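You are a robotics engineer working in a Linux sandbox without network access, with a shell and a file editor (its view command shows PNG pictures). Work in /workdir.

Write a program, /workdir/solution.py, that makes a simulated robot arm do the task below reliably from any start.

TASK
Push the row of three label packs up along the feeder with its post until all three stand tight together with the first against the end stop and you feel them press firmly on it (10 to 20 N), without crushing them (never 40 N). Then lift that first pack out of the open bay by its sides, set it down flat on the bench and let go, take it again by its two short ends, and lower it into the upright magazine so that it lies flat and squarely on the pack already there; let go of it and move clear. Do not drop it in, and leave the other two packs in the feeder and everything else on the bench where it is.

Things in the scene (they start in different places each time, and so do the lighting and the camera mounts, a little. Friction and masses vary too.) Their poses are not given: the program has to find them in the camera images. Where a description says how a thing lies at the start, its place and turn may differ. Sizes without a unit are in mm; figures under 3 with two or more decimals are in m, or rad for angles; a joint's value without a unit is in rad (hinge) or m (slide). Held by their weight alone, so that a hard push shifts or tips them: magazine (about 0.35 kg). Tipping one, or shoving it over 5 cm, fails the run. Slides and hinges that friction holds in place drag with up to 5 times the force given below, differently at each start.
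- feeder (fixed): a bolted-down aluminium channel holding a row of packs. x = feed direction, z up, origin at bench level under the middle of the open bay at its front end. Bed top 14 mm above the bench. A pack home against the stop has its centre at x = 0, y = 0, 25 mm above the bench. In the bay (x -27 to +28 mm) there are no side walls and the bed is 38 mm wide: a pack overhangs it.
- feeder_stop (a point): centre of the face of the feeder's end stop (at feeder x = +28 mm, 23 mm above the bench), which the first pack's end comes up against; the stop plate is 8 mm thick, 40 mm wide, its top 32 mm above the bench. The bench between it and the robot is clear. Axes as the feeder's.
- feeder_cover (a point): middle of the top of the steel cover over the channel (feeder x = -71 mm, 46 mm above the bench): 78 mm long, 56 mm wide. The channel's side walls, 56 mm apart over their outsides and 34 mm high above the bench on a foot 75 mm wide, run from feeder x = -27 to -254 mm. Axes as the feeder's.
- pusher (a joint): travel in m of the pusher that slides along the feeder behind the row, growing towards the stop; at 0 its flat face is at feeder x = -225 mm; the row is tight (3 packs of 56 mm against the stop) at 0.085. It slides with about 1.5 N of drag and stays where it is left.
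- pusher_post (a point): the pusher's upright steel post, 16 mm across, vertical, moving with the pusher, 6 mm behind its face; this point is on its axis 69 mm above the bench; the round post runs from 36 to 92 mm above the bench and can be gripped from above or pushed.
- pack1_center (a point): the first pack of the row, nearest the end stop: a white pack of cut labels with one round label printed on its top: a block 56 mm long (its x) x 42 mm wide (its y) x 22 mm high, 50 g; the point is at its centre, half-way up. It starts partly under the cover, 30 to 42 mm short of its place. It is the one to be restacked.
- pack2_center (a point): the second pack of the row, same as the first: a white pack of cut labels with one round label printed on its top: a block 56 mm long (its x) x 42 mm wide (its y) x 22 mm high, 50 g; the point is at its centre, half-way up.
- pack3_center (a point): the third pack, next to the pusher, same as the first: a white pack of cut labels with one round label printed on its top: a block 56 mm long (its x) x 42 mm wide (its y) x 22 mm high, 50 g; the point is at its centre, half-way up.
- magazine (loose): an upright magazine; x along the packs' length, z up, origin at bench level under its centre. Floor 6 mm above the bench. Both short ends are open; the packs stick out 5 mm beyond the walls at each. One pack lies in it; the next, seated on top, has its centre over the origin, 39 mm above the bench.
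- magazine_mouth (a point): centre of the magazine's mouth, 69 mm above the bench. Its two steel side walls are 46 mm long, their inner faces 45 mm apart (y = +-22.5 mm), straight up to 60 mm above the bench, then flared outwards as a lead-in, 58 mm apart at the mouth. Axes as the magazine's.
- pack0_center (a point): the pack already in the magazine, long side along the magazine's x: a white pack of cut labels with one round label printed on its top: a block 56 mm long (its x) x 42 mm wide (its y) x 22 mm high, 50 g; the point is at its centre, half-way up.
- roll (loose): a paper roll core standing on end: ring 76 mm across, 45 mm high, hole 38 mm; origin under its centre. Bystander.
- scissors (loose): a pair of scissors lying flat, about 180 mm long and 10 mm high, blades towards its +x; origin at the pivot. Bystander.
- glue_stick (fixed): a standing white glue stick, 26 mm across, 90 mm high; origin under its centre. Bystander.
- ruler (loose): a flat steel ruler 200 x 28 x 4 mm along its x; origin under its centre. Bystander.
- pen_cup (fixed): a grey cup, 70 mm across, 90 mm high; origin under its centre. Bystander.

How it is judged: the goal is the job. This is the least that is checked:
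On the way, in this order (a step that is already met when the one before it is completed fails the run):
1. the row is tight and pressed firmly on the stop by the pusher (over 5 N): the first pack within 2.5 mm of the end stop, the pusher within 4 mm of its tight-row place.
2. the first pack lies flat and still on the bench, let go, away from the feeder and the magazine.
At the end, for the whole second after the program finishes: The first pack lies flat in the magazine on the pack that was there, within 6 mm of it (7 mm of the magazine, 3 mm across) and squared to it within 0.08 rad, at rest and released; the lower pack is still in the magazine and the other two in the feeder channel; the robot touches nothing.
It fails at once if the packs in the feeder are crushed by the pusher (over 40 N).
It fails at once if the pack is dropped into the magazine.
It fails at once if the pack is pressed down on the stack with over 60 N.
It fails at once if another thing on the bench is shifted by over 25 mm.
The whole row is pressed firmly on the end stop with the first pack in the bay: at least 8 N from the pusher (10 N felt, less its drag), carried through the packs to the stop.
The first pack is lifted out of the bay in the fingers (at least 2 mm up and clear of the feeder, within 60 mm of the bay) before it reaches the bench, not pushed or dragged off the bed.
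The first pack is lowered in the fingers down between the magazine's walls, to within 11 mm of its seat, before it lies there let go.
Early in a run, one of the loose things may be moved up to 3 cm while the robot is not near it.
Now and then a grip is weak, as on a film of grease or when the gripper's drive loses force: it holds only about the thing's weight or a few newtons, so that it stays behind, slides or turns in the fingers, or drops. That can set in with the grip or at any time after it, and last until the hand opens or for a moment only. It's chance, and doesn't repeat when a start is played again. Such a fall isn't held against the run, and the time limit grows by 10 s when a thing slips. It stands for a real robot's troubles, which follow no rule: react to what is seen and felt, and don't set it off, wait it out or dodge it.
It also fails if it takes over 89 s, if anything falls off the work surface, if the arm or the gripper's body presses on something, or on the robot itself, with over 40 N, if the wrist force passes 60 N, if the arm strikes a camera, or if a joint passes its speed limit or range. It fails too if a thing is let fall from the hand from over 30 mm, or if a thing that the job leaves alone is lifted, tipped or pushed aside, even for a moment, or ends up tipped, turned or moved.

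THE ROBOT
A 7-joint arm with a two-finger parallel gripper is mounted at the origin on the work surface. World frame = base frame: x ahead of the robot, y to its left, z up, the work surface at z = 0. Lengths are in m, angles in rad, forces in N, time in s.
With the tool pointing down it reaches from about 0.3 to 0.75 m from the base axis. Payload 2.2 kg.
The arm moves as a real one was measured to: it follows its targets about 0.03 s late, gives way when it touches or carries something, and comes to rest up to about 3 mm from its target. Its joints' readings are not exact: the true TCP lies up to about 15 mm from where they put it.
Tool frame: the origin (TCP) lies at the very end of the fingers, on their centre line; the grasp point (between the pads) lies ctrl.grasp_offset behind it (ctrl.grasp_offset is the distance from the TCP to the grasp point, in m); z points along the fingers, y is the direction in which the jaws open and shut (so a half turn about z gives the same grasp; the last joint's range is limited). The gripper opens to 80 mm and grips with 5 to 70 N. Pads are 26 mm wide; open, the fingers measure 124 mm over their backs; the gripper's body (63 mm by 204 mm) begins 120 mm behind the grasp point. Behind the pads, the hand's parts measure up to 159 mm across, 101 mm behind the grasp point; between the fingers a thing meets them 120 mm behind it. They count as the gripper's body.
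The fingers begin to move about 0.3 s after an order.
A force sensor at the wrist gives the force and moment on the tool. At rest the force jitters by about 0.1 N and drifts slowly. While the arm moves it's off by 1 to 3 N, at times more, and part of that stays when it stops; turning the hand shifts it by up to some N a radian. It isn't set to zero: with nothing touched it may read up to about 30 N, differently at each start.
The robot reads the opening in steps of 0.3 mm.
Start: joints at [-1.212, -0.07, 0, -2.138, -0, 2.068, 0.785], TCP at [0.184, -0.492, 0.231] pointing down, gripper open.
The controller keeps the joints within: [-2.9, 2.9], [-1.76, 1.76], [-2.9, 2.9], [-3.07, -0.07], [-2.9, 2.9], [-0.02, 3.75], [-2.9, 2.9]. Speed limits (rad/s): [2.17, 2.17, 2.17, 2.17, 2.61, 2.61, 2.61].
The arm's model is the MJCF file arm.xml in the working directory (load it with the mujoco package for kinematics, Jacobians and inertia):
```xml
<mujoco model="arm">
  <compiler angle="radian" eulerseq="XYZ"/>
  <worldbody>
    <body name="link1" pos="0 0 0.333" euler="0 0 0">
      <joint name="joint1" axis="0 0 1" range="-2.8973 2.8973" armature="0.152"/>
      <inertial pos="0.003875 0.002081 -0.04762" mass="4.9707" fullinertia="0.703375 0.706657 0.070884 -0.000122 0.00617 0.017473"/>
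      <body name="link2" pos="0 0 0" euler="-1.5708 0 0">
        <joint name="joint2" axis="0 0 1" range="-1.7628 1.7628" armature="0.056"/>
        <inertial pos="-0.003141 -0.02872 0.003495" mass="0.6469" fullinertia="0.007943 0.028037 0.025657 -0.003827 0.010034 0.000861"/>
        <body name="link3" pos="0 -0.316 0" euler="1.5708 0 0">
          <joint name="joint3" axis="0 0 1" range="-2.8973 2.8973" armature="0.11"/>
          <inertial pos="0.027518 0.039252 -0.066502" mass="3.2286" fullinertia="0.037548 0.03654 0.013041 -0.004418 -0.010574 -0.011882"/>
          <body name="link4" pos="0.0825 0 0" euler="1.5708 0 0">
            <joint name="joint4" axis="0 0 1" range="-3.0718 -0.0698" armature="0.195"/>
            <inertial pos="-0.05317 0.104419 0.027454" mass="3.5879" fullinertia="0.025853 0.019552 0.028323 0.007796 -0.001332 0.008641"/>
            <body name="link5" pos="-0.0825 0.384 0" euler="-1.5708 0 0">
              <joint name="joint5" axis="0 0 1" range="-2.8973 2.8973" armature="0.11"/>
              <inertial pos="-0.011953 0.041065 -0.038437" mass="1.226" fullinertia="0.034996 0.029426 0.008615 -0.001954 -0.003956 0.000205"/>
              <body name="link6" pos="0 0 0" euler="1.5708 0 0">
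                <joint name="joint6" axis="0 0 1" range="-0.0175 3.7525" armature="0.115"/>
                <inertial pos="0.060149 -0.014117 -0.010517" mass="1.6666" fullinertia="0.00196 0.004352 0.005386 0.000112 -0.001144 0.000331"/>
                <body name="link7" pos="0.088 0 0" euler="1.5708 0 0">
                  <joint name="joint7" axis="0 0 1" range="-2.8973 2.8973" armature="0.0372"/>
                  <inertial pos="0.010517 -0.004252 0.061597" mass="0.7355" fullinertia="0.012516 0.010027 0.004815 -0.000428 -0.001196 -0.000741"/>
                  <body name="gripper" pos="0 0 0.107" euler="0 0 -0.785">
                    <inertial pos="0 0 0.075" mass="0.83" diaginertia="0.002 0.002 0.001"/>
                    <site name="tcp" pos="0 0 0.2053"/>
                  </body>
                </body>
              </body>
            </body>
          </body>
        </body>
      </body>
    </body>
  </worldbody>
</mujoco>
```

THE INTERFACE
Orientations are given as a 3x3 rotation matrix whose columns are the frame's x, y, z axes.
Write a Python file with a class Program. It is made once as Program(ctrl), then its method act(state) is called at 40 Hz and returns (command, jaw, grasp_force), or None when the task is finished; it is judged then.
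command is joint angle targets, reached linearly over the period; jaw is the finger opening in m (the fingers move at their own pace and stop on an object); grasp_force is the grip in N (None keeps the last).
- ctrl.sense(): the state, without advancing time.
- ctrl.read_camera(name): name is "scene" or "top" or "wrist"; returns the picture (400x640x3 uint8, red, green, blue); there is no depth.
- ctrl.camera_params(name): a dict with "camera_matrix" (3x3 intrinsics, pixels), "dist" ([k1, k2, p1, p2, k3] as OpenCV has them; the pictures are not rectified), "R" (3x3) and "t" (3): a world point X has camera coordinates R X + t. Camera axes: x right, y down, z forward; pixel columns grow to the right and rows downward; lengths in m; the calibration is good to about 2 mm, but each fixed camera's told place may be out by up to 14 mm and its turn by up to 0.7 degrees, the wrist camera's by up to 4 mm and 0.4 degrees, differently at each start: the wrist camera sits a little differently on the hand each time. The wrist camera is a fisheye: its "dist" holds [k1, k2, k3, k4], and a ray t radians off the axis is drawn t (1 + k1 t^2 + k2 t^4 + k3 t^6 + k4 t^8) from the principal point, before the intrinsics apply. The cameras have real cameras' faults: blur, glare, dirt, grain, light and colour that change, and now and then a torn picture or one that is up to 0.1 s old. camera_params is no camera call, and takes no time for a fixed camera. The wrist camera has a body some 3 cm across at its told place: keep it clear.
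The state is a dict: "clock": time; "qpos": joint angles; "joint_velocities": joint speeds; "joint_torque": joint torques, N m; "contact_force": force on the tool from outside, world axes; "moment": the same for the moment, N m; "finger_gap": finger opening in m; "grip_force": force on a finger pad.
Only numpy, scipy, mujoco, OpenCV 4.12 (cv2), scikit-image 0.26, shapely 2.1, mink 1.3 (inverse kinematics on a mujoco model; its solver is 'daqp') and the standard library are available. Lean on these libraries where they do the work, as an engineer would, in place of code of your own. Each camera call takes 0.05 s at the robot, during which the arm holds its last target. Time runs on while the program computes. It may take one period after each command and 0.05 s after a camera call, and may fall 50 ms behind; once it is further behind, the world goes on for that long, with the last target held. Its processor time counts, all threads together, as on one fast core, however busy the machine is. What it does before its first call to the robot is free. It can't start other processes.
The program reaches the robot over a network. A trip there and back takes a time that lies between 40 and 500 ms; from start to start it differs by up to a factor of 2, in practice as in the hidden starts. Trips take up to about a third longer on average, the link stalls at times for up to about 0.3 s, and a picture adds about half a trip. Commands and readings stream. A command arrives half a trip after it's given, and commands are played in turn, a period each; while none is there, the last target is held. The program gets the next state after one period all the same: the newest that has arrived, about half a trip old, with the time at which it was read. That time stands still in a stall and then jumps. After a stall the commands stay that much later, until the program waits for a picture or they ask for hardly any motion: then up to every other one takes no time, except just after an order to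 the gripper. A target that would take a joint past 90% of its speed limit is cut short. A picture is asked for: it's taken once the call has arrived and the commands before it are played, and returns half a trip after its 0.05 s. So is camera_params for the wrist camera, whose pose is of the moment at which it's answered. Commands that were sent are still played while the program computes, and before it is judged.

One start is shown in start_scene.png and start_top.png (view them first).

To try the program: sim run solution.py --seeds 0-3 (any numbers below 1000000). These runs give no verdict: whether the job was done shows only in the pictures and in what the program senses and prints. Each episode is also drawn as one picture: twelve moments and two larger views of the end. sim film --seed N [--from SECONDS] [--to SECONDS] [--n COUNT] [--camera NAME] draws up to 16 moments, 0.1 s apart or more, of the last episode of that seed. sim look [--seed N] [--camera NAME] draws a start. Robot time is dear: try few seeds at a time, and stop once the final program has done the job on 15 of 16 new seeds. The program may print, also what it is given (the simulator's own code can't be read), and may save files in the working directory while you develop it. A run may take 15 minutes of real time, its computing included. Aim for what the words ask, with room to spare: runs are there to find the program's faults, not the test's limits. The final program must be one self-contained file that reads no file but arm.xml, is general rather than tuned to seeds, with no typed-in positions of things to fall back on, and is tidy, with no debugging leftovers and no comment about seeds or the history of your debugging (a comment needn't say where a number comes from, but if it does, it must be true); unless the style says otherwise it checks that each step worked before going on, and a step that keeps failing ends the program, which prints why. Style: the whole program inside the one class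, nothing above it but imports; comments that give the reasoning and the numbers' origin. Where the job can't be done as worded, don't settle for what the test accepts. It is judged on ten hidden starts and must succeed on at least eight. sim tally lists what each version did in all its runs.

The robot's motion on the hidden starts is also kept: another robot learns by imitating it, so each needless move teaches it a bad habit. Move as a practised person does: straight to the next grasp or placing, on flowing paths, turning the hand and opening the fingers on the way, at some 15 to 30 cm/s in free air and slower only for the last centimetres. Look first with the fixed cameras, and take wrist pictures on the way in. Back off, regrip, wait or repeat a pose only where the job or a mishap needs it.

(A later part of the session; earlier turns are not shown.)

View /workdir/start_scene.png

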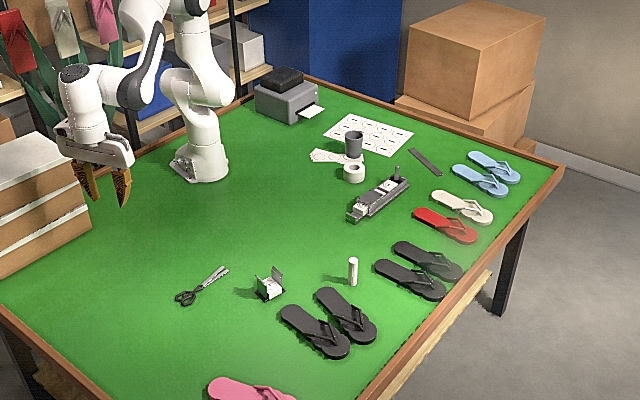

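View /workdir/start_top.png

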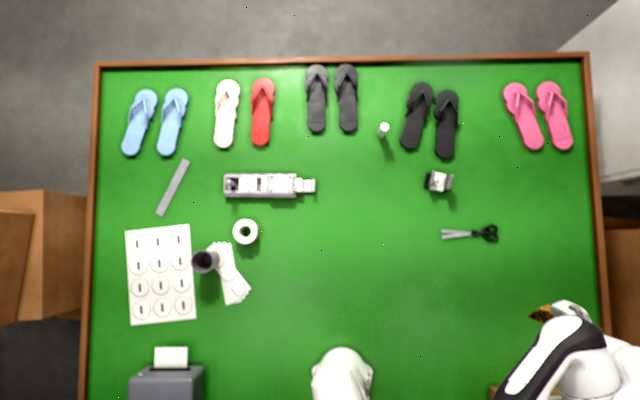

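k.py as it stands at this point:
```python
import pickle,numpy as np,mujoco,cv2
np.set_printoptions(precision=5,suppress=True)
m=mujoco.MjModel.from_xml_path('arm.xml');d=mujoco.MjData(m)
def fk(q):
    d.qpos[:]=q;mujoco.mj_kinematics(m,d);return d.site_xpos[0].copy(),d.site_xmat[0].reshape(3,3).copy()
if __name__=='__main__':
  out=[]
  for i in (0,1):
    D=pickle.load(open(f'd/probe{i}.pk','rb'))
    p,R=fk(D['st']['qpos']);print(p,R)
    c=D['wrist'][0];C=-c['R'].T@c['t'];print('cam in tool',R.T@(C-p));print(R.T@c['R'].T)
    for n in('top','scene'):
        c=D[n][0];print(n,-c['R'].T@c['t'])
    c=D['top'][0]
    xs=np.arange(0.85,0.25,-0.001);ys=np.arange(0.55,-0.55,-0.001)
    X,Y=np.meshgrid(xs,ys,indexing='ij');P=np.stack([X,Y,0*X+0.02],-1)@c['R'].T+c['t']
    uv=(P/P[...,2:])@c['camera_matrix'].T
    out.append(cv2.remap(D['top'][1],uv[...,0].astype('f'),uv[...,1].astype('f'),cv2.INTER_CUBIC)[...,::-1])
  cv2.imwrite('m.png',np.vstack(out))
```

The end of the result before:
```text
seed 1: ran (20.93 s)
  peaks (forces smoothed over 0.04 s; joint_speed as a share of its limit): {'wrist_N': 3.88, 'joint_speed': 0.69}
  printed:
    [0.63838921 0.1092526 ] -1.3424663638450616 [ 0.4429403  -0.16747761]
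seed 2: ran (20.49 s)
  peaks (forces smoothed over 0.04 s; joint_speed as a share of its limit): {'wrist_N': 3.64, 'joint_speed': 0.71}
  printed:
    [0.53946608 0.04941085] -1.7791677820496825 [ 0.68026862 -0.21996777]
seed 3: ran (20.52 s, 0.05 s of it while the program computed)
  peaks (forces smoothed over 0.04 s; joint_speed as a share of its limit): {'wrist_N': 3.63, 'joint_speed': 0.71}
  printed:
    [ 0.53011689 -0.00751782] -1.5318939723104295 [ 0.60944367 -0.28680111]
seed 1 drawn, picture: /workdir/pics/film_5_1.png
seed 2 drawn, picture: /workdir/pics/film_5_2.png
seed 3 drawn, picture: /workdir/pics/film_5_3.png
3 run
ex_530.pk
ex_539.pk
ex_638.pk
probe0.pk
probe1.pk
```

```bash
cd /workdir; cat > v.py <<'E'
import pickle,numpy as np,cv2
for n in (638,539,530):
    P,L=pickle.load(open(f'd/ex_{n}.pk','rb'))
    im=[cv2.putText(p[1][...,::-1].copy(),p[0],(5,20),0,.7,(0,255,255),2) for p in P[2:]][:12]
    cv2.imwrite(f'm{n}.png',np.vstack([np.hstack(im[i:i+3]) for i in range(0,12,3)]))
E
python v.py
```

View /workdir/m638.png

View /workdir/m539.png

View /workdir/m530.png

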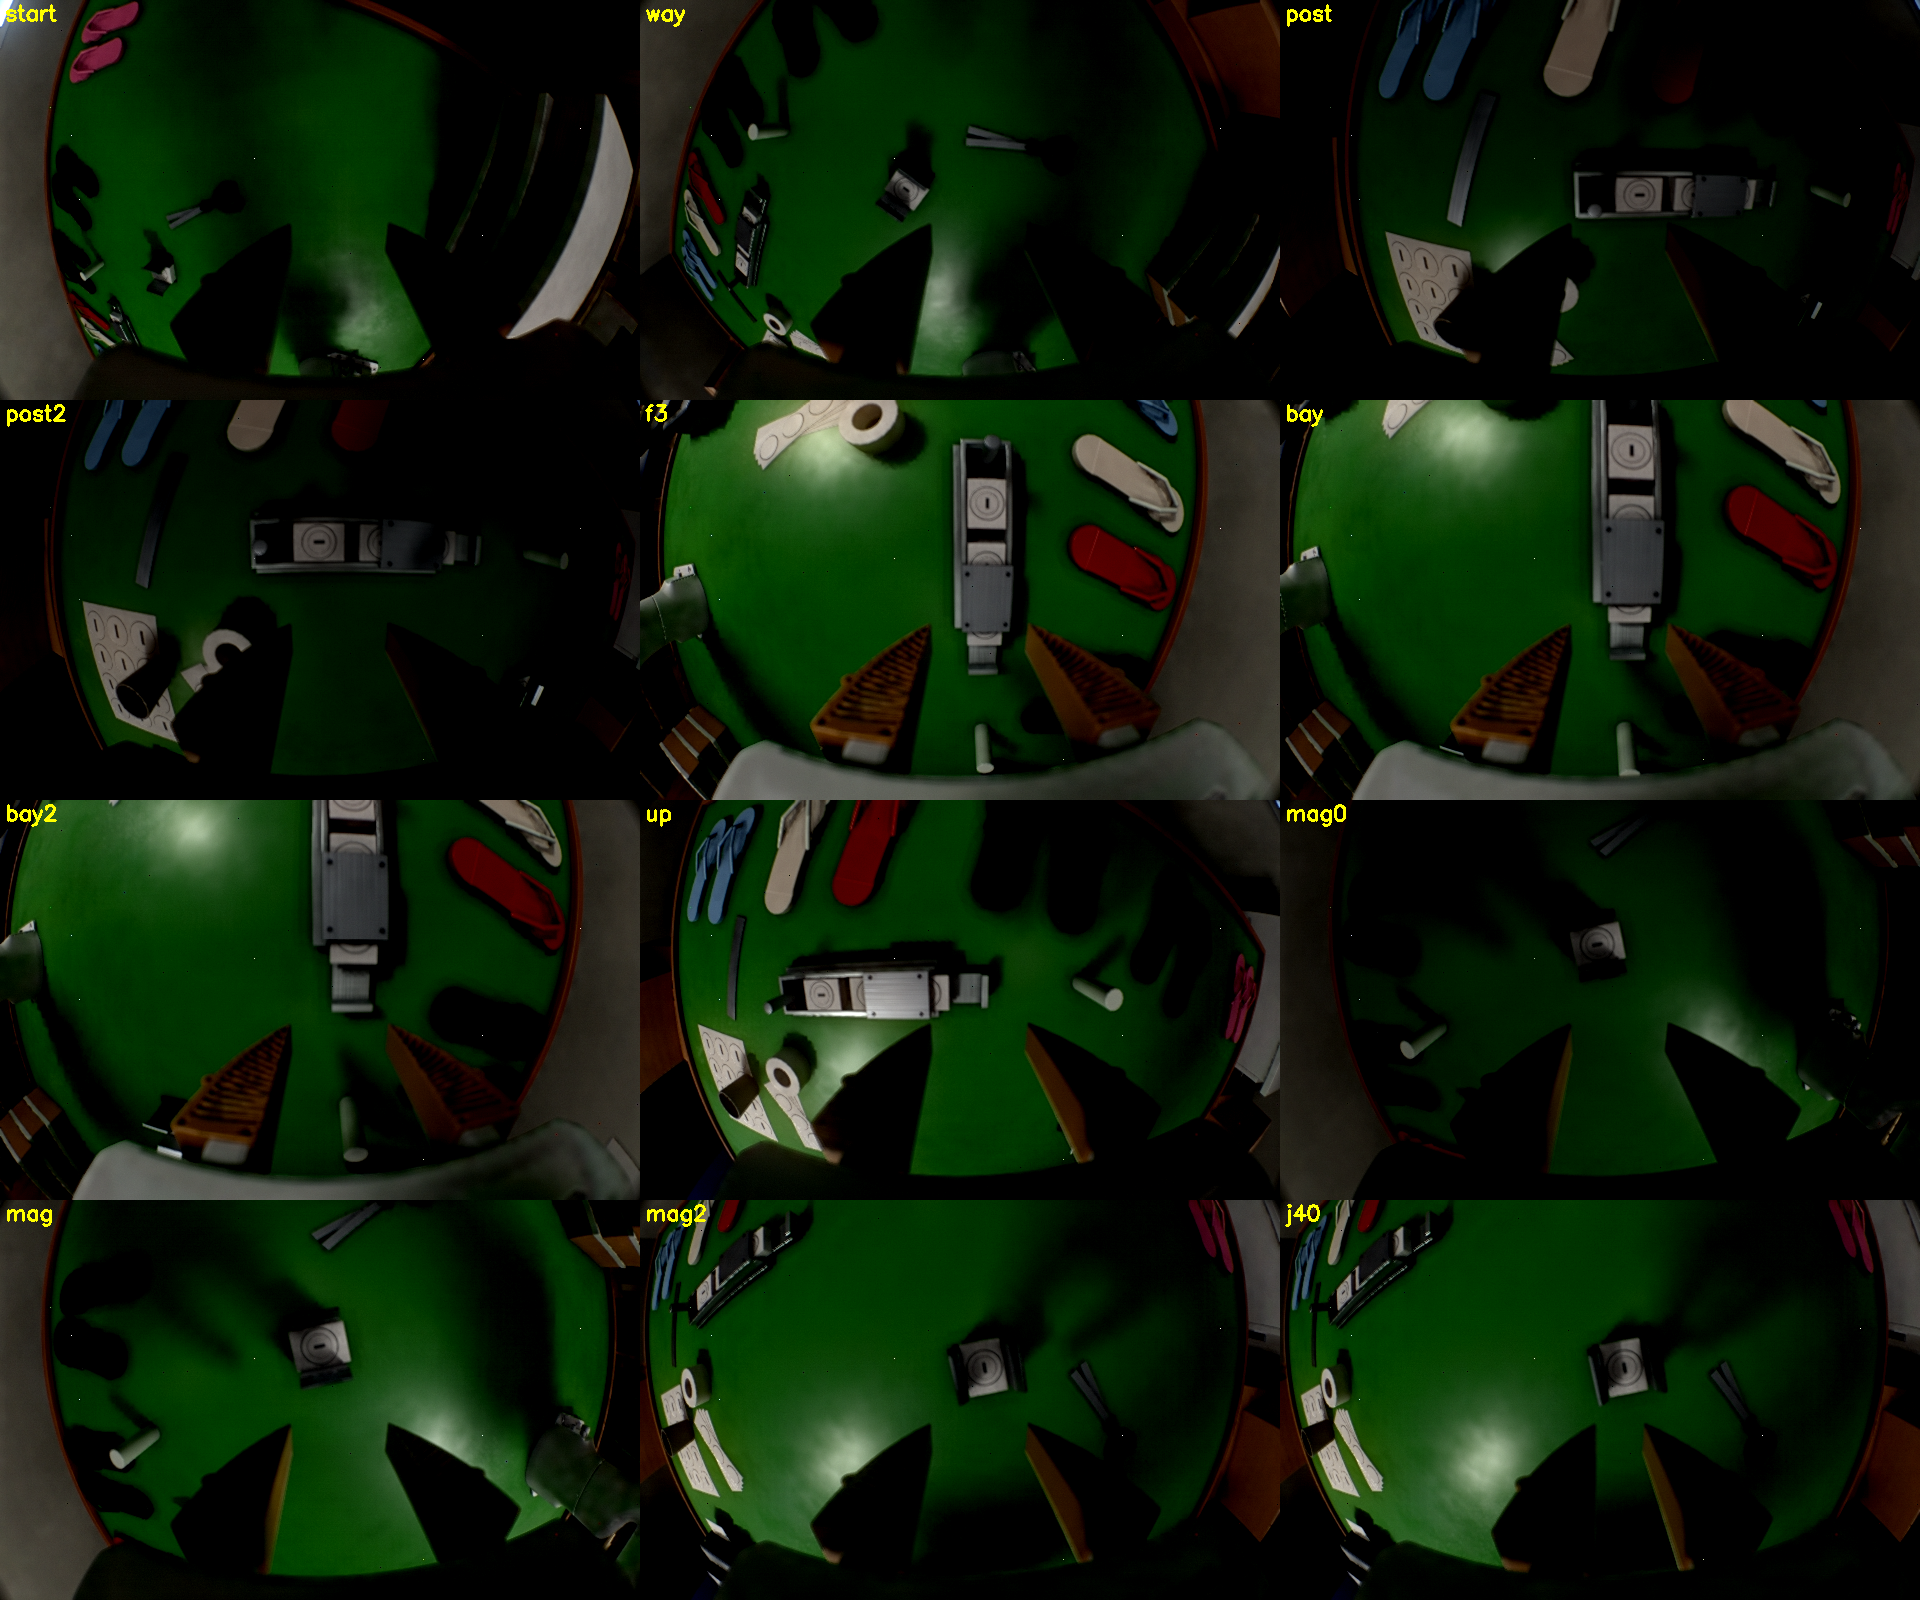

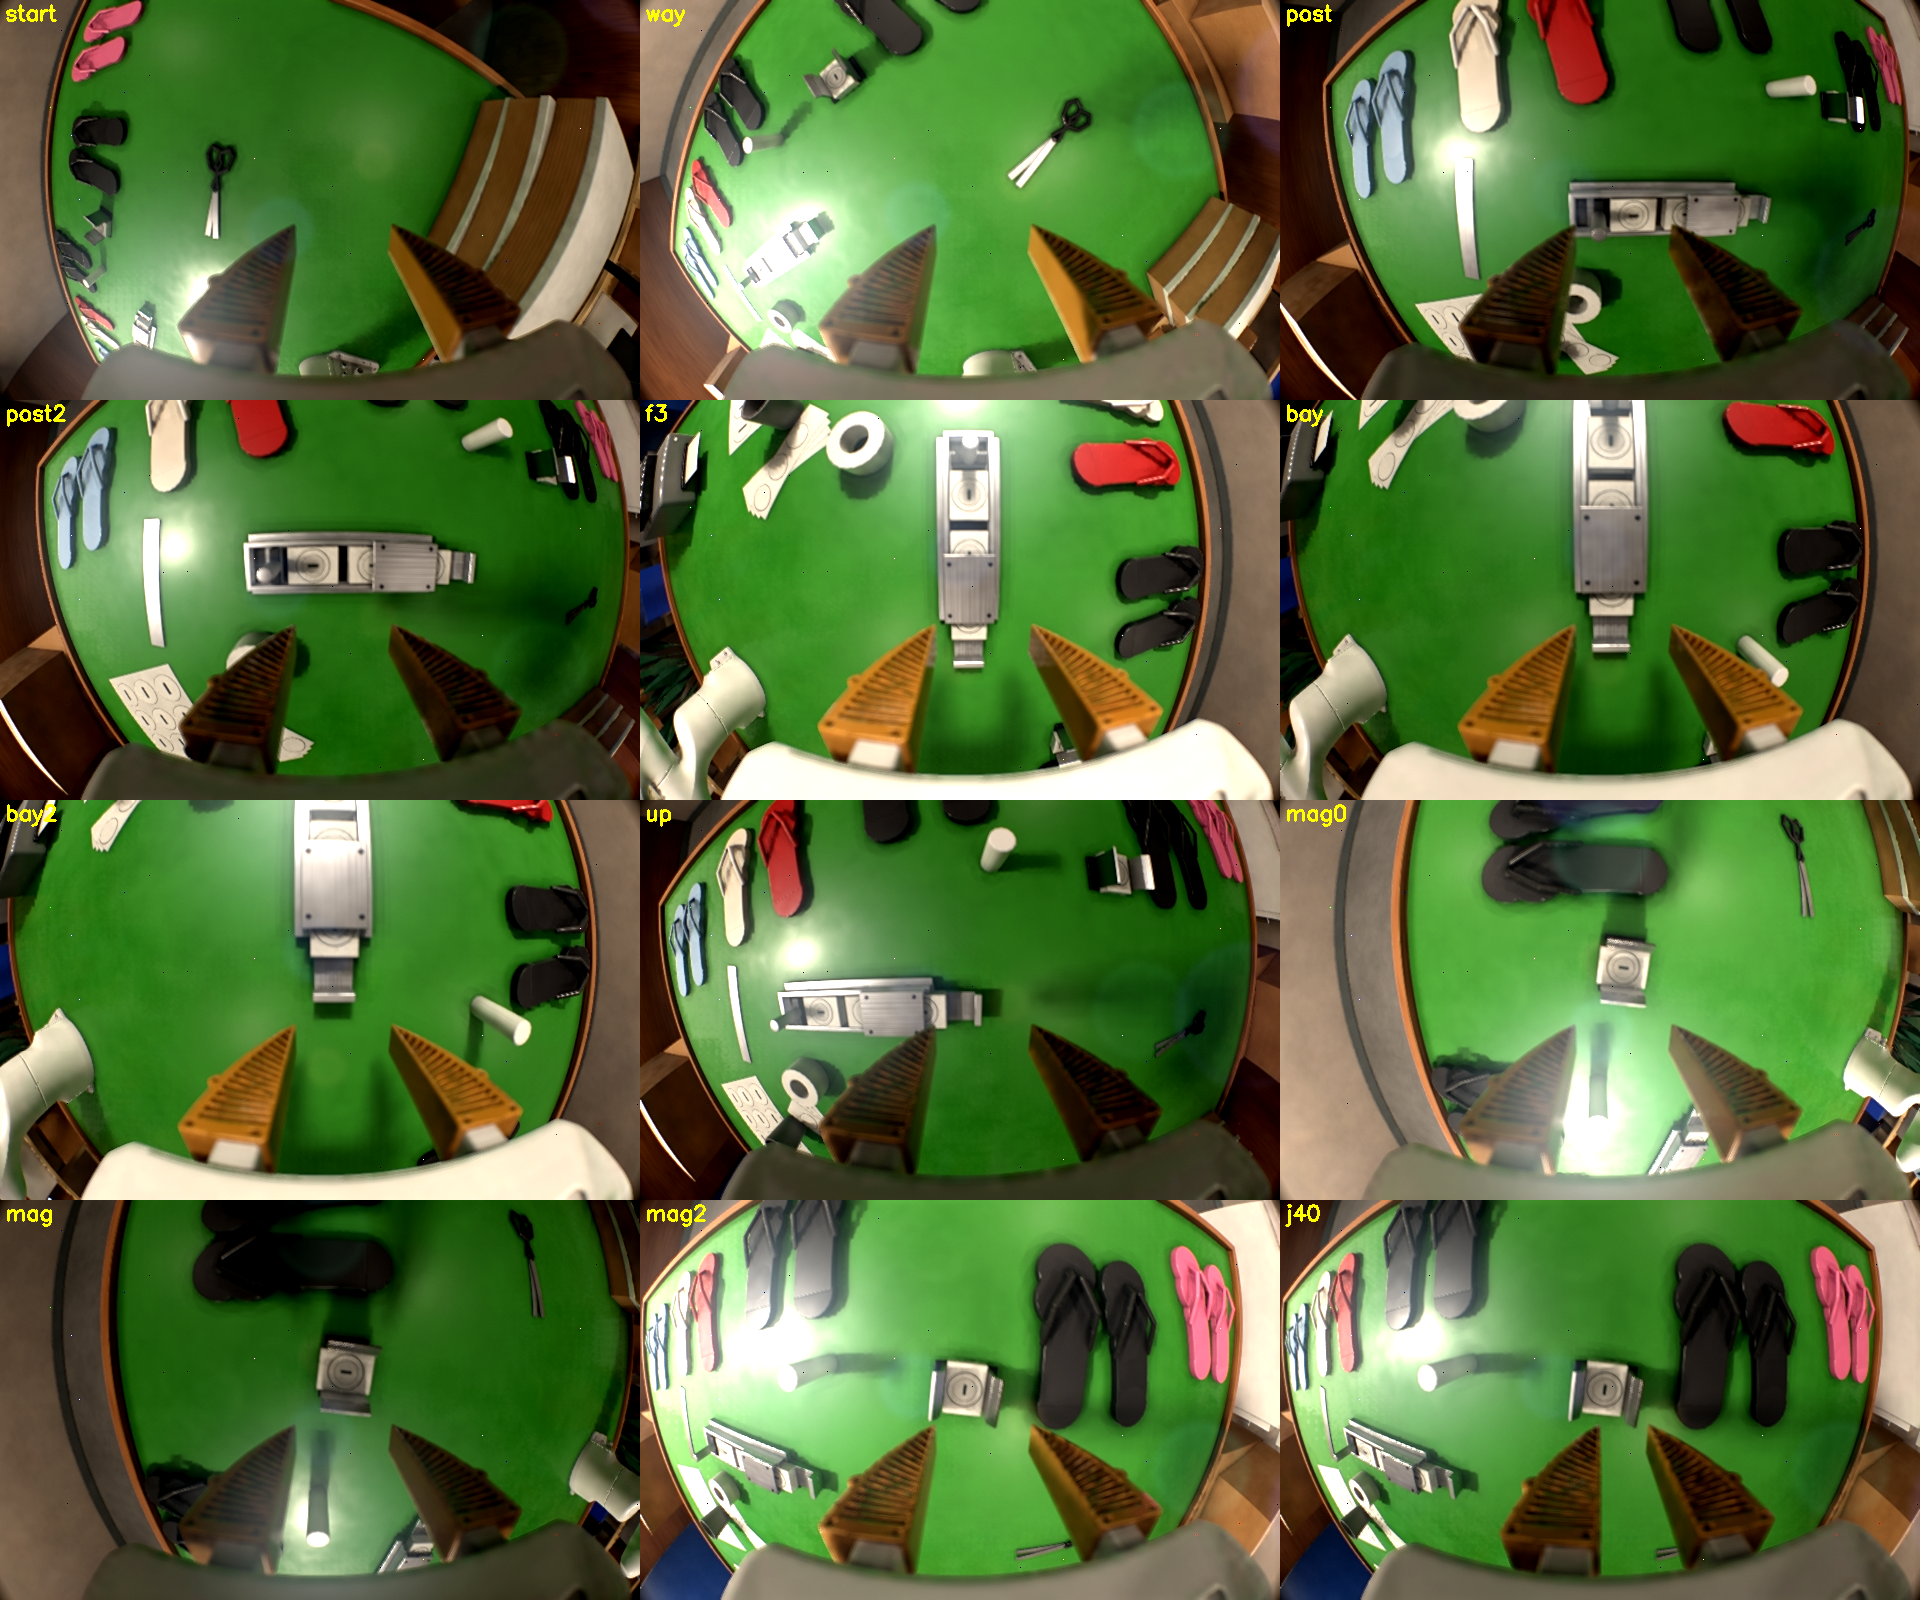

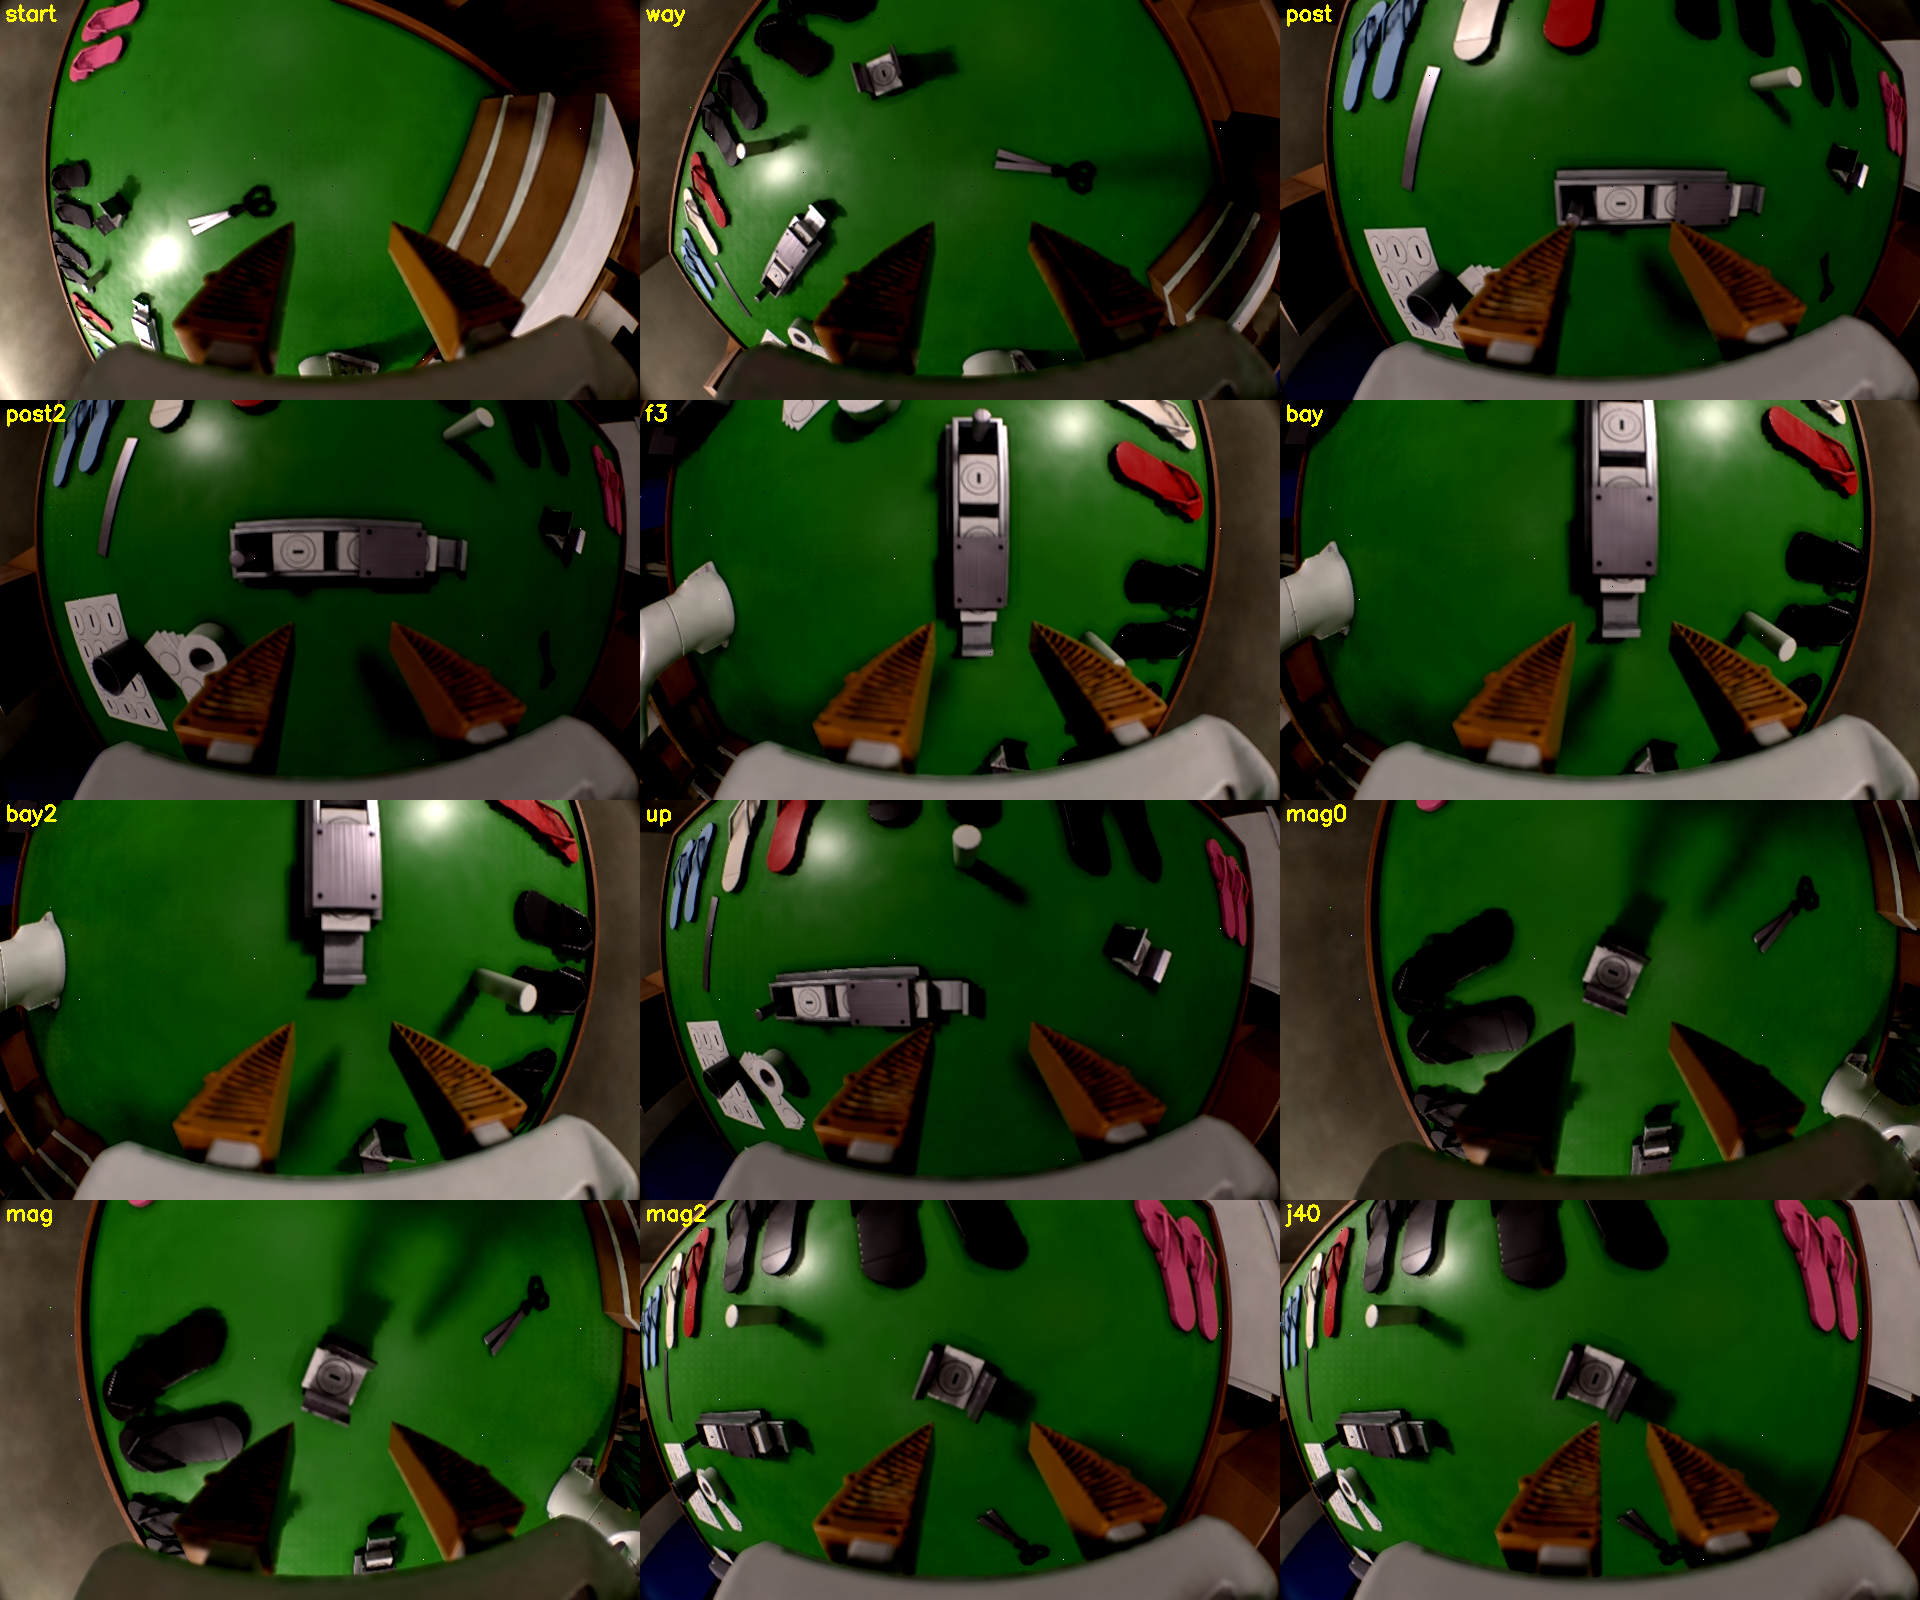

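```bash
cd /workdir; cat > v2.py <<'E'
import pickle,numpy as np,cv2
from k import fk
def z(n,tag,cx,cy,w,h,k):
    P,L=pickle.load(open(f'd/ex_{n}.pk','rb'));im=[p for p in P if p[0]==tag][0][1][...,::-1]
    im=(255*(im/255.)**.7).astype('u1')
    return cv2.resize(im[cy-h//2:cy+h//2,cx-w//2:cx+w//2],None,fx=k,fy=k,interpolation=cv2.INTER_CUBIC)
cv2.imwrite('m.png',np.vstack([z(539,'post2',360,165,270,90,6),z(530,'up',240,195,270,90,6),np.hstack([z(539,'mag2',325,192,90,90,6),z(638,'mag',320,147,90,90,6),z(539,'bay2',335,165,90,90,6)])]))
P,L=pickle.load(open(f'd/ex_539.pk','rb'))
for p in P[2:]:
    a=p[2];i=np.argmin([abs(l[0]['clock']-a['clock']) for l in L]);x,R=fk(p[3]['qpos']);c=p[4]
    print(p[0],a['clock'],p[3]['clock'],(x-L[i][1][:3])*1000,R[:2,2],(p[3]['qpos']-L[i][2])*1000,a['contact_force'].round(1),R.T@(-c['R'].T@c['t']-x))
print(np.median(np.diff([l[3] for l in L])))
print([(l[0]['clock'],round(l[0]['finger_gap'],4),l[0]['grip_force']) for l in L[-80:-45]])
E
python v2.py; python -c "import matplotlib"
```

View /workdir/m.png

```text
start 0.3167 0.5 [-0.00349 -0.00013 -0.00223] [-0.00061  0.00169] [-0.01841  1.51434 -0.00079  2.16667  0.0291  -2.44504 -0.03386] [ -0.3  -2.5 -10. ] [ 0.0825  -0.02014 -0.18523]
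way 2.2917 2.4833 [-0.45642 -0.39015 -1.07599] [-0.00053  0.00037] [-1.16663  1.29753 -0.06608 -1.43226  0.02963  2.08606  0.41801] [  0.4  -1.7 -10.2] [ 0.08246 -0.02039 -0.18523]
post 4.9917 5.175 [ 0.87838 -0.51923 -0.74014] [0.00037 0.00078] [-1.85756  2.15582  0.36219  1.03669  0.55843  1.75871  0.25805] [ -0.7  -1.4 -10.9] [ 0.08205 -0.0205  -0.18488]
post2 6.0917 6.2833 [-0.24455 -0.03544 -0.85855] [0.0001  0.00054] [-0.42333  0.48996  0.3441  -1.93618  0.55629  2.7214   2.1412 ] [-0.8 -0.9 -9.9] [ 0.08251 -0.02014 -0.18523]
f3 7.9 8.0917 [ 0.01301 -0.8457  -0.56971] [ 0.00287 -0.00224] [-0.56308 -1.18676  0.19823 -3.94621 -3.69851  5.19252  1.2171 ] [ -3.4  -0.6 -10. ] [ 0.0825  -0.02014 -0.18523]
bay 8.9583 9.1417 [ 0.31657 -0.237   -0.39545] [ 0.00158 -0.00214] [-0.13138  0.63354  0.52561 -0.73132 -3.62565  2.73585  3.33075] [-3.  -0.1 -9.9] [ 0.08199 -0.01992 -0.1852 ]
bay2 9.9833 10.175 [ 0.27505  0.05053 -1.03758] [ 0.00038 -0.00211] [ 0.43374  2.50815  0.47326  0.08965 -3.5078   2.83079  5.28591] [-2.9 -0.  -9.4] [ 0.08129 -0.01986 -0.18522]
up 11.7833 11.975 [ 0.07531  0.53122 -0.60238] [0.00061 0.00286] [-0.96058  0.70917  0.72796 -1.03584  3.78264  2.46121 -2.09924] [ -0.1  -1.1 -10. ] [ 0.0825  -0.02014 -0.18523]
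mag0 13.4583 13.6417 [ 1.24656  0.8989  -0.73855] [0.00271 0.00322] [ 0.03757  2.36938  0.27791  1.44875  4.19582  2.81894 -1.42437] [-0.6 -3.3 -9.8] [ 0.08295 -0.01983 -0.18492]
mag 14.3583 14.55 [0.52478 0.45632 0.56223] [0.00267 0.003  ] [-0.70297 -1.0977   0.27828 -0.75896  4.04061  1.5658  -1.42634] [ -0.8  -3.1 -11.1] [ 0.08246 -0.01994 -0.18424]
mag2 16.1583 16.3417 [-0.07579 -0.53443 -1.04853] [-0.00259 -0.00107] [-0.35339  3.44653  0.30973  3.29922 -2.42488 -1.96769  1.64198] [ -0.8  -0.5 -10.1] [ 0.0825  -0.02015 -0.18523]
j40 17.4333 17.625 [-0.07679 -0.53231 -1.05023] [-0.0026  -0.00107] [-0.35211  3.44671  0.31184  3.29567 -2.42816 -1.96752  1.64423] [-0.5 -0.7 -9.8] [ 0.0825  -0.02014 -0.18523]
j0 18.7167 18.9083 [-0.07735 -0.53476 -1.0519 ] [-0.0026  -0.00107] [-0.35455  3.45115  0.31077  3.29886 -2.42849 -1.96808  1.6431 ] [ -0.4  -0.6 -10. ] [ 0.0825  -0.02015 -0.18523]
0.001668138500000138
[(16.1583, 0.0799, 0.0), (16.4583, 0.0799, 0.0), (16.4833, 0.0799, 0.0), (16.5083, 0.0799, 0.0), (16.5333, 0.0799, 0.0), (16.5583, 0.0799, 0.0), (16.5833, 0.0799, 0.0), (16.6083, 0.0799, 0.0), (16.6333, 0.0799, 0.0), (16.6583, 0.0799, 0.0), (16.6833, 0.0799, 0.0), (16.7083, 0.0799, 0.0), (16.7333, 0.0799, 0.0), (16.7583, 0.0799, 0.0), (16.7833, 0.0799, 0.0), (16.8083, 0.0799, 0.0), (16.8333, 0.0799, 0.0), (16.8583, 0.079, 0.0), (16.8833, 0.0774, 0.0), (16.9083, 0.0754, 0.0), (16.9333, 0.0731, 0.0), (16.9583, 0.0708, 0.0), (16.9833, 0.0682, 0.0), (17.0083, 0.066, 0.0), (17.0333, 0.0634, 0.0), (17.0583, 0.0611, 0.0), (17.0833, 0.0585, 0.0), (17.1083, 0.0559, 0.0), (17.1333, 0.0536, 0.0), (17.1583, 0.051, 0.0), (17.1833, 0.0484, 0.0), (17.2083, 0.0461, 0.0), (17.2333, 0.0435, 0.0), (17.2583, 0.0422, 0.0), (17.2833, 0.0413, 0.0)]
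Traceback (most recent call last):
  File "<string>", line 1, in <module>
    import matplotlib
ModuleNotFoundError: No module named 'matplotlib'
```

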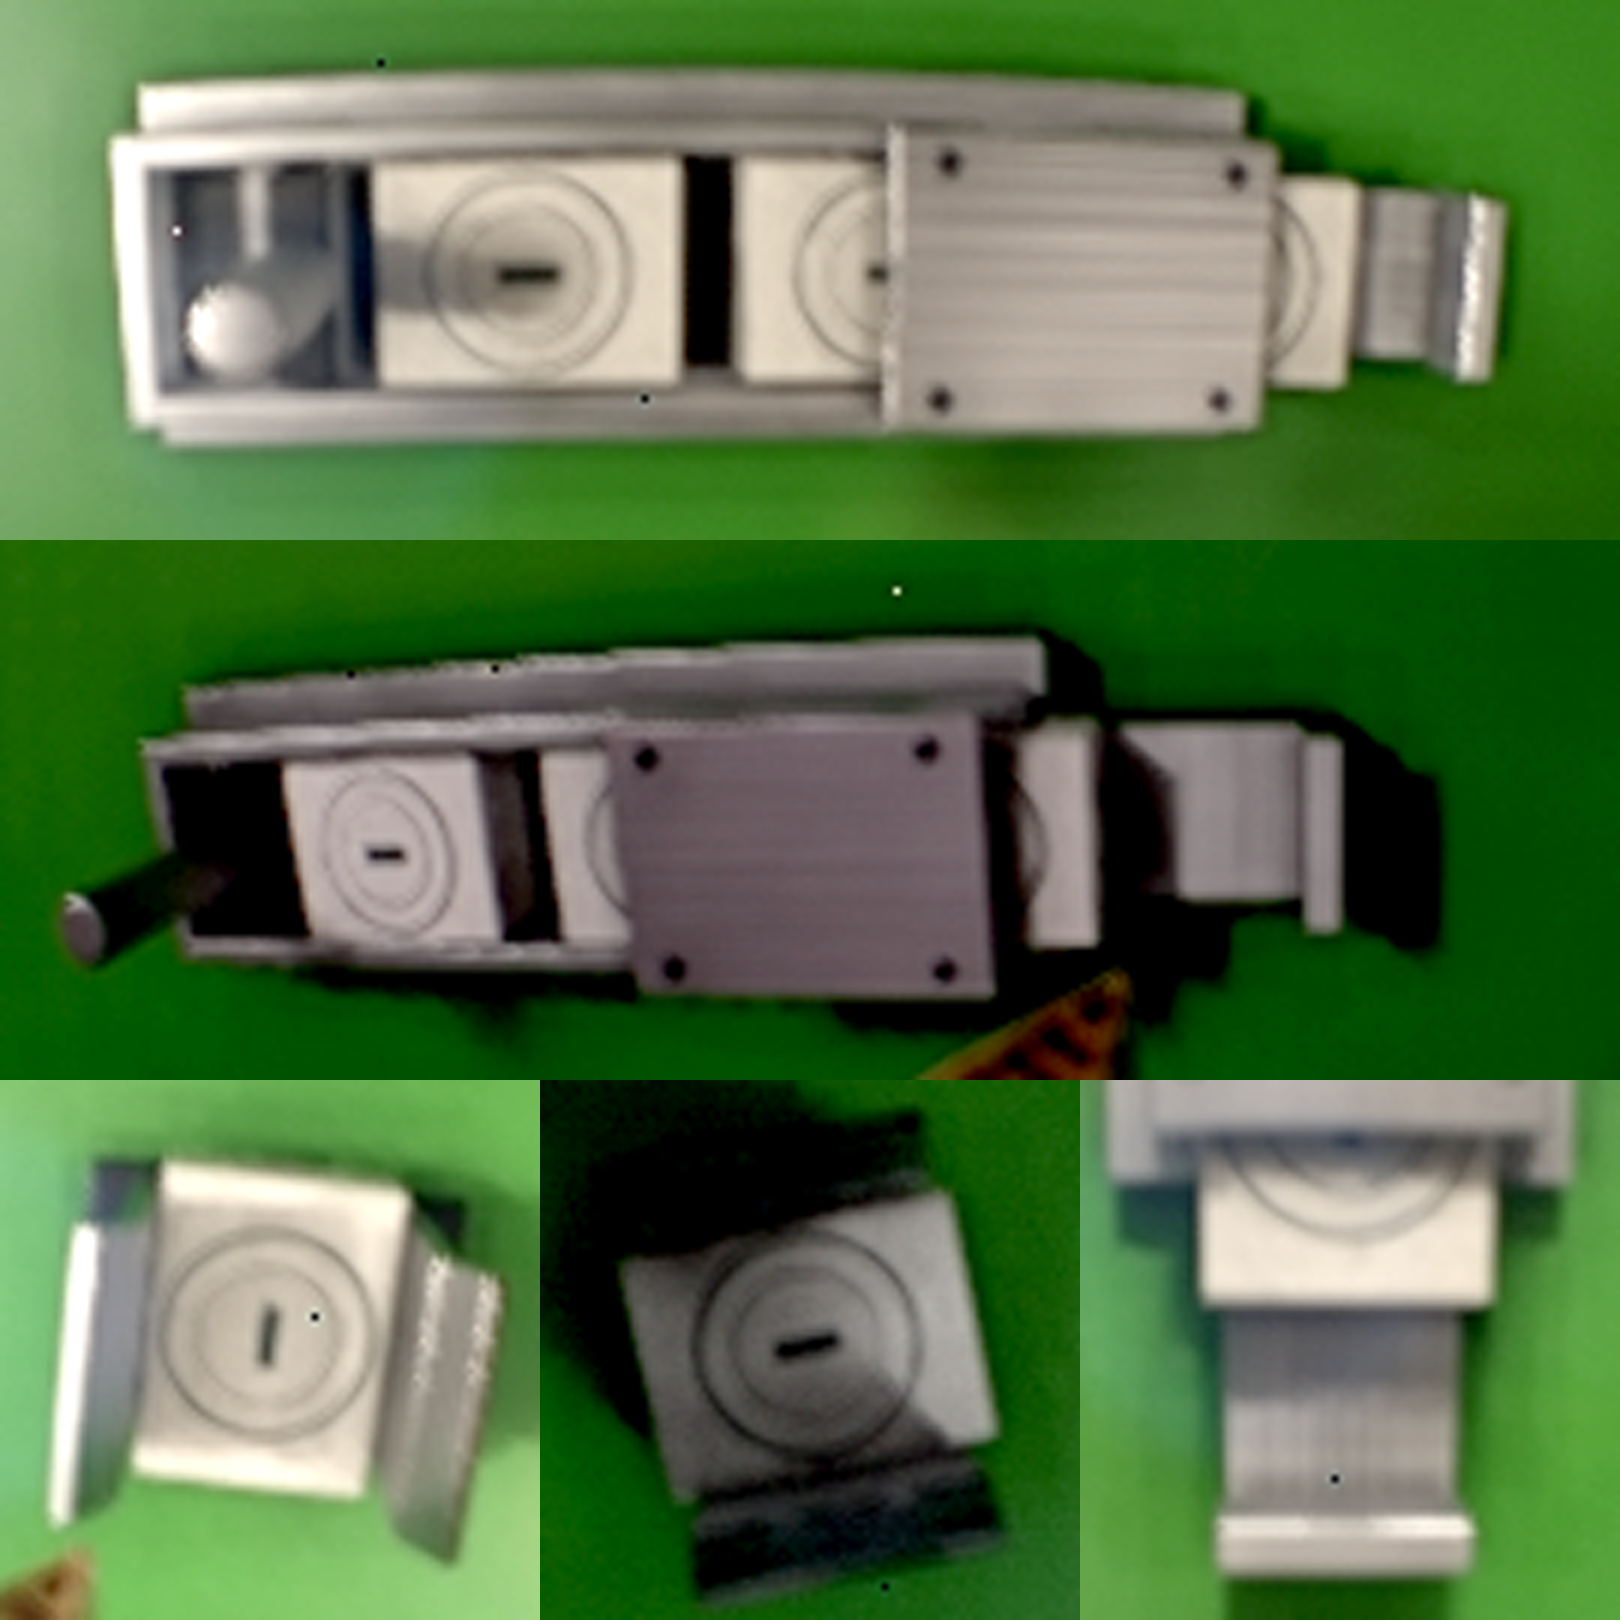

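```bash
cd /workdir; cat > v3.py <<'E'
import pickle,numpy as np,cv2
from k import fk
np.set_printoptions(precision=2,suppress=True,linewidth=200)
P,L=pickle.load(open(f'd/ex_539.pk','rb'))
for l in L:
    t=l[0]['clock']
    if 9.2<t<10.6 or 13.6<t<14.9: print(round(t,3),l[1][:3]*1000,fk(l[0]['qpos'])[0]*1000,l[0]['contact_force'])
for p in P[8:9]: print(p[0],fk(p[2]['qpos'])[0]*1000,fk(p[3]['qpos'])[0]*1000)
E
python v3.py
```

```text
9.258 [539.47  49.41  80.  ] [539.8   48.63  79.58] [-2.62 -0.04 -9.95]
9.283 [539.46  49.38  79.99] [539.8   48.63  79.58] [-2.63 -0.56 -9.93]
9.308 [539.43  49.23  79.97] [539.8   48.63  79.58] [-2.61 -0.45 -9.91]
9.333 [539.34  48.83  79.9 ] [539.8   48.63  79.58] [ -2.75  -0.22 -10.01]
9.358 [539.17  48.02  79.76] [539.8   48.63  79.58] [-2.59 -0.55 -9.85]
9.383 [538.88  46.64  79.53] [539.8   48.63  79.58] [-2.85 -0.51 -9.86]
9.408 [538.44  44.57  79.18] [539.8   48.63  79.58] [-2.81 -0.2  -9.85]
9.433 [537.84  41.72  78.69] [539.8   48.63  79.58] [-2.6  -0.24 -9.81]
9.458 [537.06  38.05  78.07] [539.79  48.61  79.57] [-2.63 -0.09 -9.69]
9.483 [536.12  33.6   77.31] [539.75  48.51  79.54] [-2.7   0.26 -9.82]
9.508 [535.04  28.48  76.43] [539.63  48.19  79.43] [-2.65  0.23 -9.81]
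9.533 [533.86  22.92  75.49] [539.38  47.46  79.2 ] [-2.13  1.03 -9.68]
9.558 [532.66  17.2   74.51] [538.94  46.09  78.79] [-1.73  1.55 -9.33]
9.583 [531.48  11.64  73.57] [538.32  43.89  78.21] [-1.78  1.79 -9.94]
9.608 [530.4    6.52  72.69] [537.57  40.7   77.46] [-2.17  1.67 -9.91]
9.633 [529.46   2.07  71.93] [536.72  36.41  76.57] [ -2.17   1.55 -10.28]
9.658 [528.68  -1.6   71.31] [535.76  31.03  75.57] [-0.92  1.99 -9.52]
9.683 [528.08  -4.46  70.82] [534.67  24.7   74.49] [ -1.13   0.73 -10.27]
9.708 [527.64  -6.52  70.47] [533.46  17.67  73.38] [-0.65 -0.84 -9.95]
9.733 [527.35  -7.9   70.24] [532.16  10.34  72.27] [ -1.77  -1.78 -10.4 ]
9.758 [527.18  -8.71  70.1 ] [530.83   3.17  71.21] [ -3.16  -2.63 -11.02]
9.783 [527.09  -9.11  70.03] [529.57  -3.39  70.28] [ -3.88  -3.87 -10.66]
9.808 [527.06  -9.26  70.01] [528.48  -8.92  69.5 ] [ -2.88  -4.45 -11.45]
9.833 [527.05  -9.29  70.  ] [527.62 -13.12  68.91] [ -2.86  -4.3  -10.91]
9.858 [527.05  -9.29  70.  ] [527.04 -15.83  68.52] [ -3.25  -4.06 -10.81]
9.883 [527.05  -9.29  70.  ] [526.75 -17.04  68.33] [ -3.29  -3.59 -10.67]
9.908 [527.05  -9.29  70.  ] [526.72 -16.91  68.3 ] [ -3.13  -3.42 -10.33]
9.933 [527.05  -9.29  70.  ] [526.83 -15.7   68.39] [ -2.74  -2.66 -10.26]
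9.958 [527.05  -9.29  70.  ] [526.99 -13.86  68.53] [-2.59 -1.64 -9.68]
9.983 [527.05  -9.29  70.  ] [527.13 -11.81  68.67] [-2.93 -0.02 -9.42]
10.283 [527.05  -9.29  70.  ] [527.3  -10.5   68.96] [-2.6  -0.29 -9.83]
10.308 [527.05  -9.29  70.01] [527.31 -10.43  68.96] [-2.56 -0.29 -9.97]
10.333 [527.06  -9.27  70.04] [527.31 -10.38  68.96] [ -2.68  -0.23 -10.  ]
10.358 [527.07  -9.23  70.13] [527.31 -10.36  68.96] [-2.54 -0.36 -9.84]
10.383 [527.09  -9.13  70.32] [527.31 -10.35  68.96] [-2.73  0.01 -9.85]
10.408 [527.12  -8.98  70.64] [527.31 -10.35  68.96] [-2.7  -0.27 -9.85]
10.433 [527.17  -8.75  71.11] [527.31 -10.35  68.96] [-2.59 -0.26 -9.8 ]
10.458 [527.24  -8.43  71.77] [527.3  -10.35  68.96] [-2.68 -0.32 -9.94]
10.483 [527.32  -8.01  72.61] [527.31 -10.35  68.96] [ -2.8   -0.38 -10.01]
10.508 [527.43  -7.51  73.64] [527.31 -10.32  68.97] [-2.61 -0.13 -9.88]
10.533 [527.55  -6.93  74.82] [527.33 -10.25  69.01] [ -2.71   0.05 -10.41]
10.558 [527.69  -6.29  76.13] [527.4  -10.15  69.13] [ -2.55  -0.29 -10.5 ]
10.583 [527.83  -5.6   77.54] [527.53 -10.03  69.37] [ -2.4   -0.32 -10.51]
13.758 [ 680.27 -159.97  120.  ] [ 681.11 -159.5   118.95] [ -0.53  -3.28 -10.02]
13.783 [ 680.27 -159.97  119.97] [ 681.11 -159.51  118.95] [-0.51 -2.98 -9.96]
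13.808 [ 680.27 -159.97  119.83] [ 681.11 -159.51  118.95] [-0.63 -2.91 -9.74]
13.833 [ 680.27 -159.97  119.44] [ 681.11 -159.51  118.95] [-0.58 -3.16 -9.86]
13.858 [ 680.27 -159.97  118.66] [ 681.11 -159.51  118.95] [ -0.53  -3.18 -10.07]
13.883 [ 680.27 -159.97  117.38] [ 681.11 -159.5   118.95] [ -0.44  -2.88 -10.  ]
13.908 [ 680.27 -159.97  115.54] [ 681.11 -159.51  118.95] [-0.62 -3.1  -9.98]
13.933 [ 680.27 -159.97  113.19] [ 681.11 -159.51  118.95] [ -0.38  -3.18 -10.1 ]
13.958 [ 680.27 -159.97  110.45] [ 681.08 -159.5   118.91] [-0.34 -2.76 -9.72]
13.983 [ 680.27 -159.97  107.5 ] [ 680.97 -159.47  118.79] [-0.27 -3.08 -9.55]
14.008 [ 680.27 -159.97  104.55] [ 680.69 -159.41  118.48] [-0.71 -3.56 -9.07]
14.033 [ 680.27 -159.97  101.81] [ 680.27 -159.31  117.86] [-0.53 -3.36 -8.82]
14.058 [ 680.27 -159.97   99.46] [ 679.83 -159.2   116.78] [-0.65 -3.15 -8.01]
14.083 [ 680.27 -159.97   97.62] [ 679.47 -159.12  115.13] [-0.39 -3.24 -8.19]
14.108 [ 680.27 -159.97   96.34] [ 679.23 -159.07  112.85] [ 0.3  -3.32 -7.68]
14.133 [ 680.27 -159.97   95.56] [ 679.1  -159.04  109.92] [-0.23 -2.53 -7.61]
14.158 [ 680.27 -159.97   95.17] [ 679.08 -159.04  106.47] [ 0.24 -3.17 -7.49]
14.183 [ 680.27 -159.97   95.03] [ 679.13 -159.06  102.71] [-0.82 -3.02 -9.  ]
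14.208 [ 680.27 -159.97   95.  ] [ 679.25 -159.1    98.91] [ -1.43  -3.11 -10.38]
14.233 [ 680.27 -159.97   95.  ] [ 679.44 -159.15   95.41] [ -1.32  -2.79 -11.45]
14.258 [ 680.27 -159.97   95.  ] [ 679.69 -159.22   92.5 ] [ -0.91  -2.7  -11.73]
14.283 [ 680.27 -159.97   95.  ] [ 679.99 -159.31   90.44] [ -0.65  -2.83 -12.59]
14.308 [ 680.27 -159.97   95.  ] [ 680.29 -159.4    89.32] [  0.16  -2.71 -12.56]
14.333 [ 680.27 -159.97   95.  ] [ 680.51 -159.46   89.11] [ -0.49  -2.65 -11.88]
14.358 [ 680.27 -159.97   95.  ] [ 680.77 -159.51   89.66] [ -0.83  -3.11 -11.11]
14.658 [ 680.27 -159.97   95.  ] [ 680.24 -159.38   94.44] [-0.41 -2.68 -9.87]
14.683 [ 680.27 -159.97   95.  ] [ 680.2  -159.37   94.33] [ -0.53  -3.01 -10.1 ]
14.708 [ 680.25 -160.01   95.  ] [ 680.19 -159.37   94.31] [ -0.41  -2.83 -10.08]
14.733 [ 680.2  -160.1    95.01] [ 680.19 -159.37   94.3 ] [-0.53 -3.02 -9.6 ]
14.758 [ 680.11 -160.29   95.03] [ 680.19 -159.37   94.3 ] [-0.56 -3.1  -9.83]
14.783 [ 679.95 -160.6    95.05] [ 680.19 -159.37   94.3 ] [ -0.64  -2.96 -10.14]
14.808 [ 679.71 -161.08   95.09] [ 680.19 -159.37   94.3 ] [-0.47 -2.99 -9.96]
14.833 [ 679.38 -161.74   95.15] [ 680.19 -159.37   94.3 ] [-0.54 -3.03 -9.77]
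14.858 [ 678.96 -162.58   95.22] [ 680.19 -159.39   94.3 ] [ -0.69  -2.77 -10.09]
14.883 [ 678.45 -163.6    95.3 ] [ 680.18 -159.44   94.3 ] [ -0.67  -2.87 -10.16]
bay2 [527.13 -11.81  68.67] [527.33  -9.24  68.96]
```

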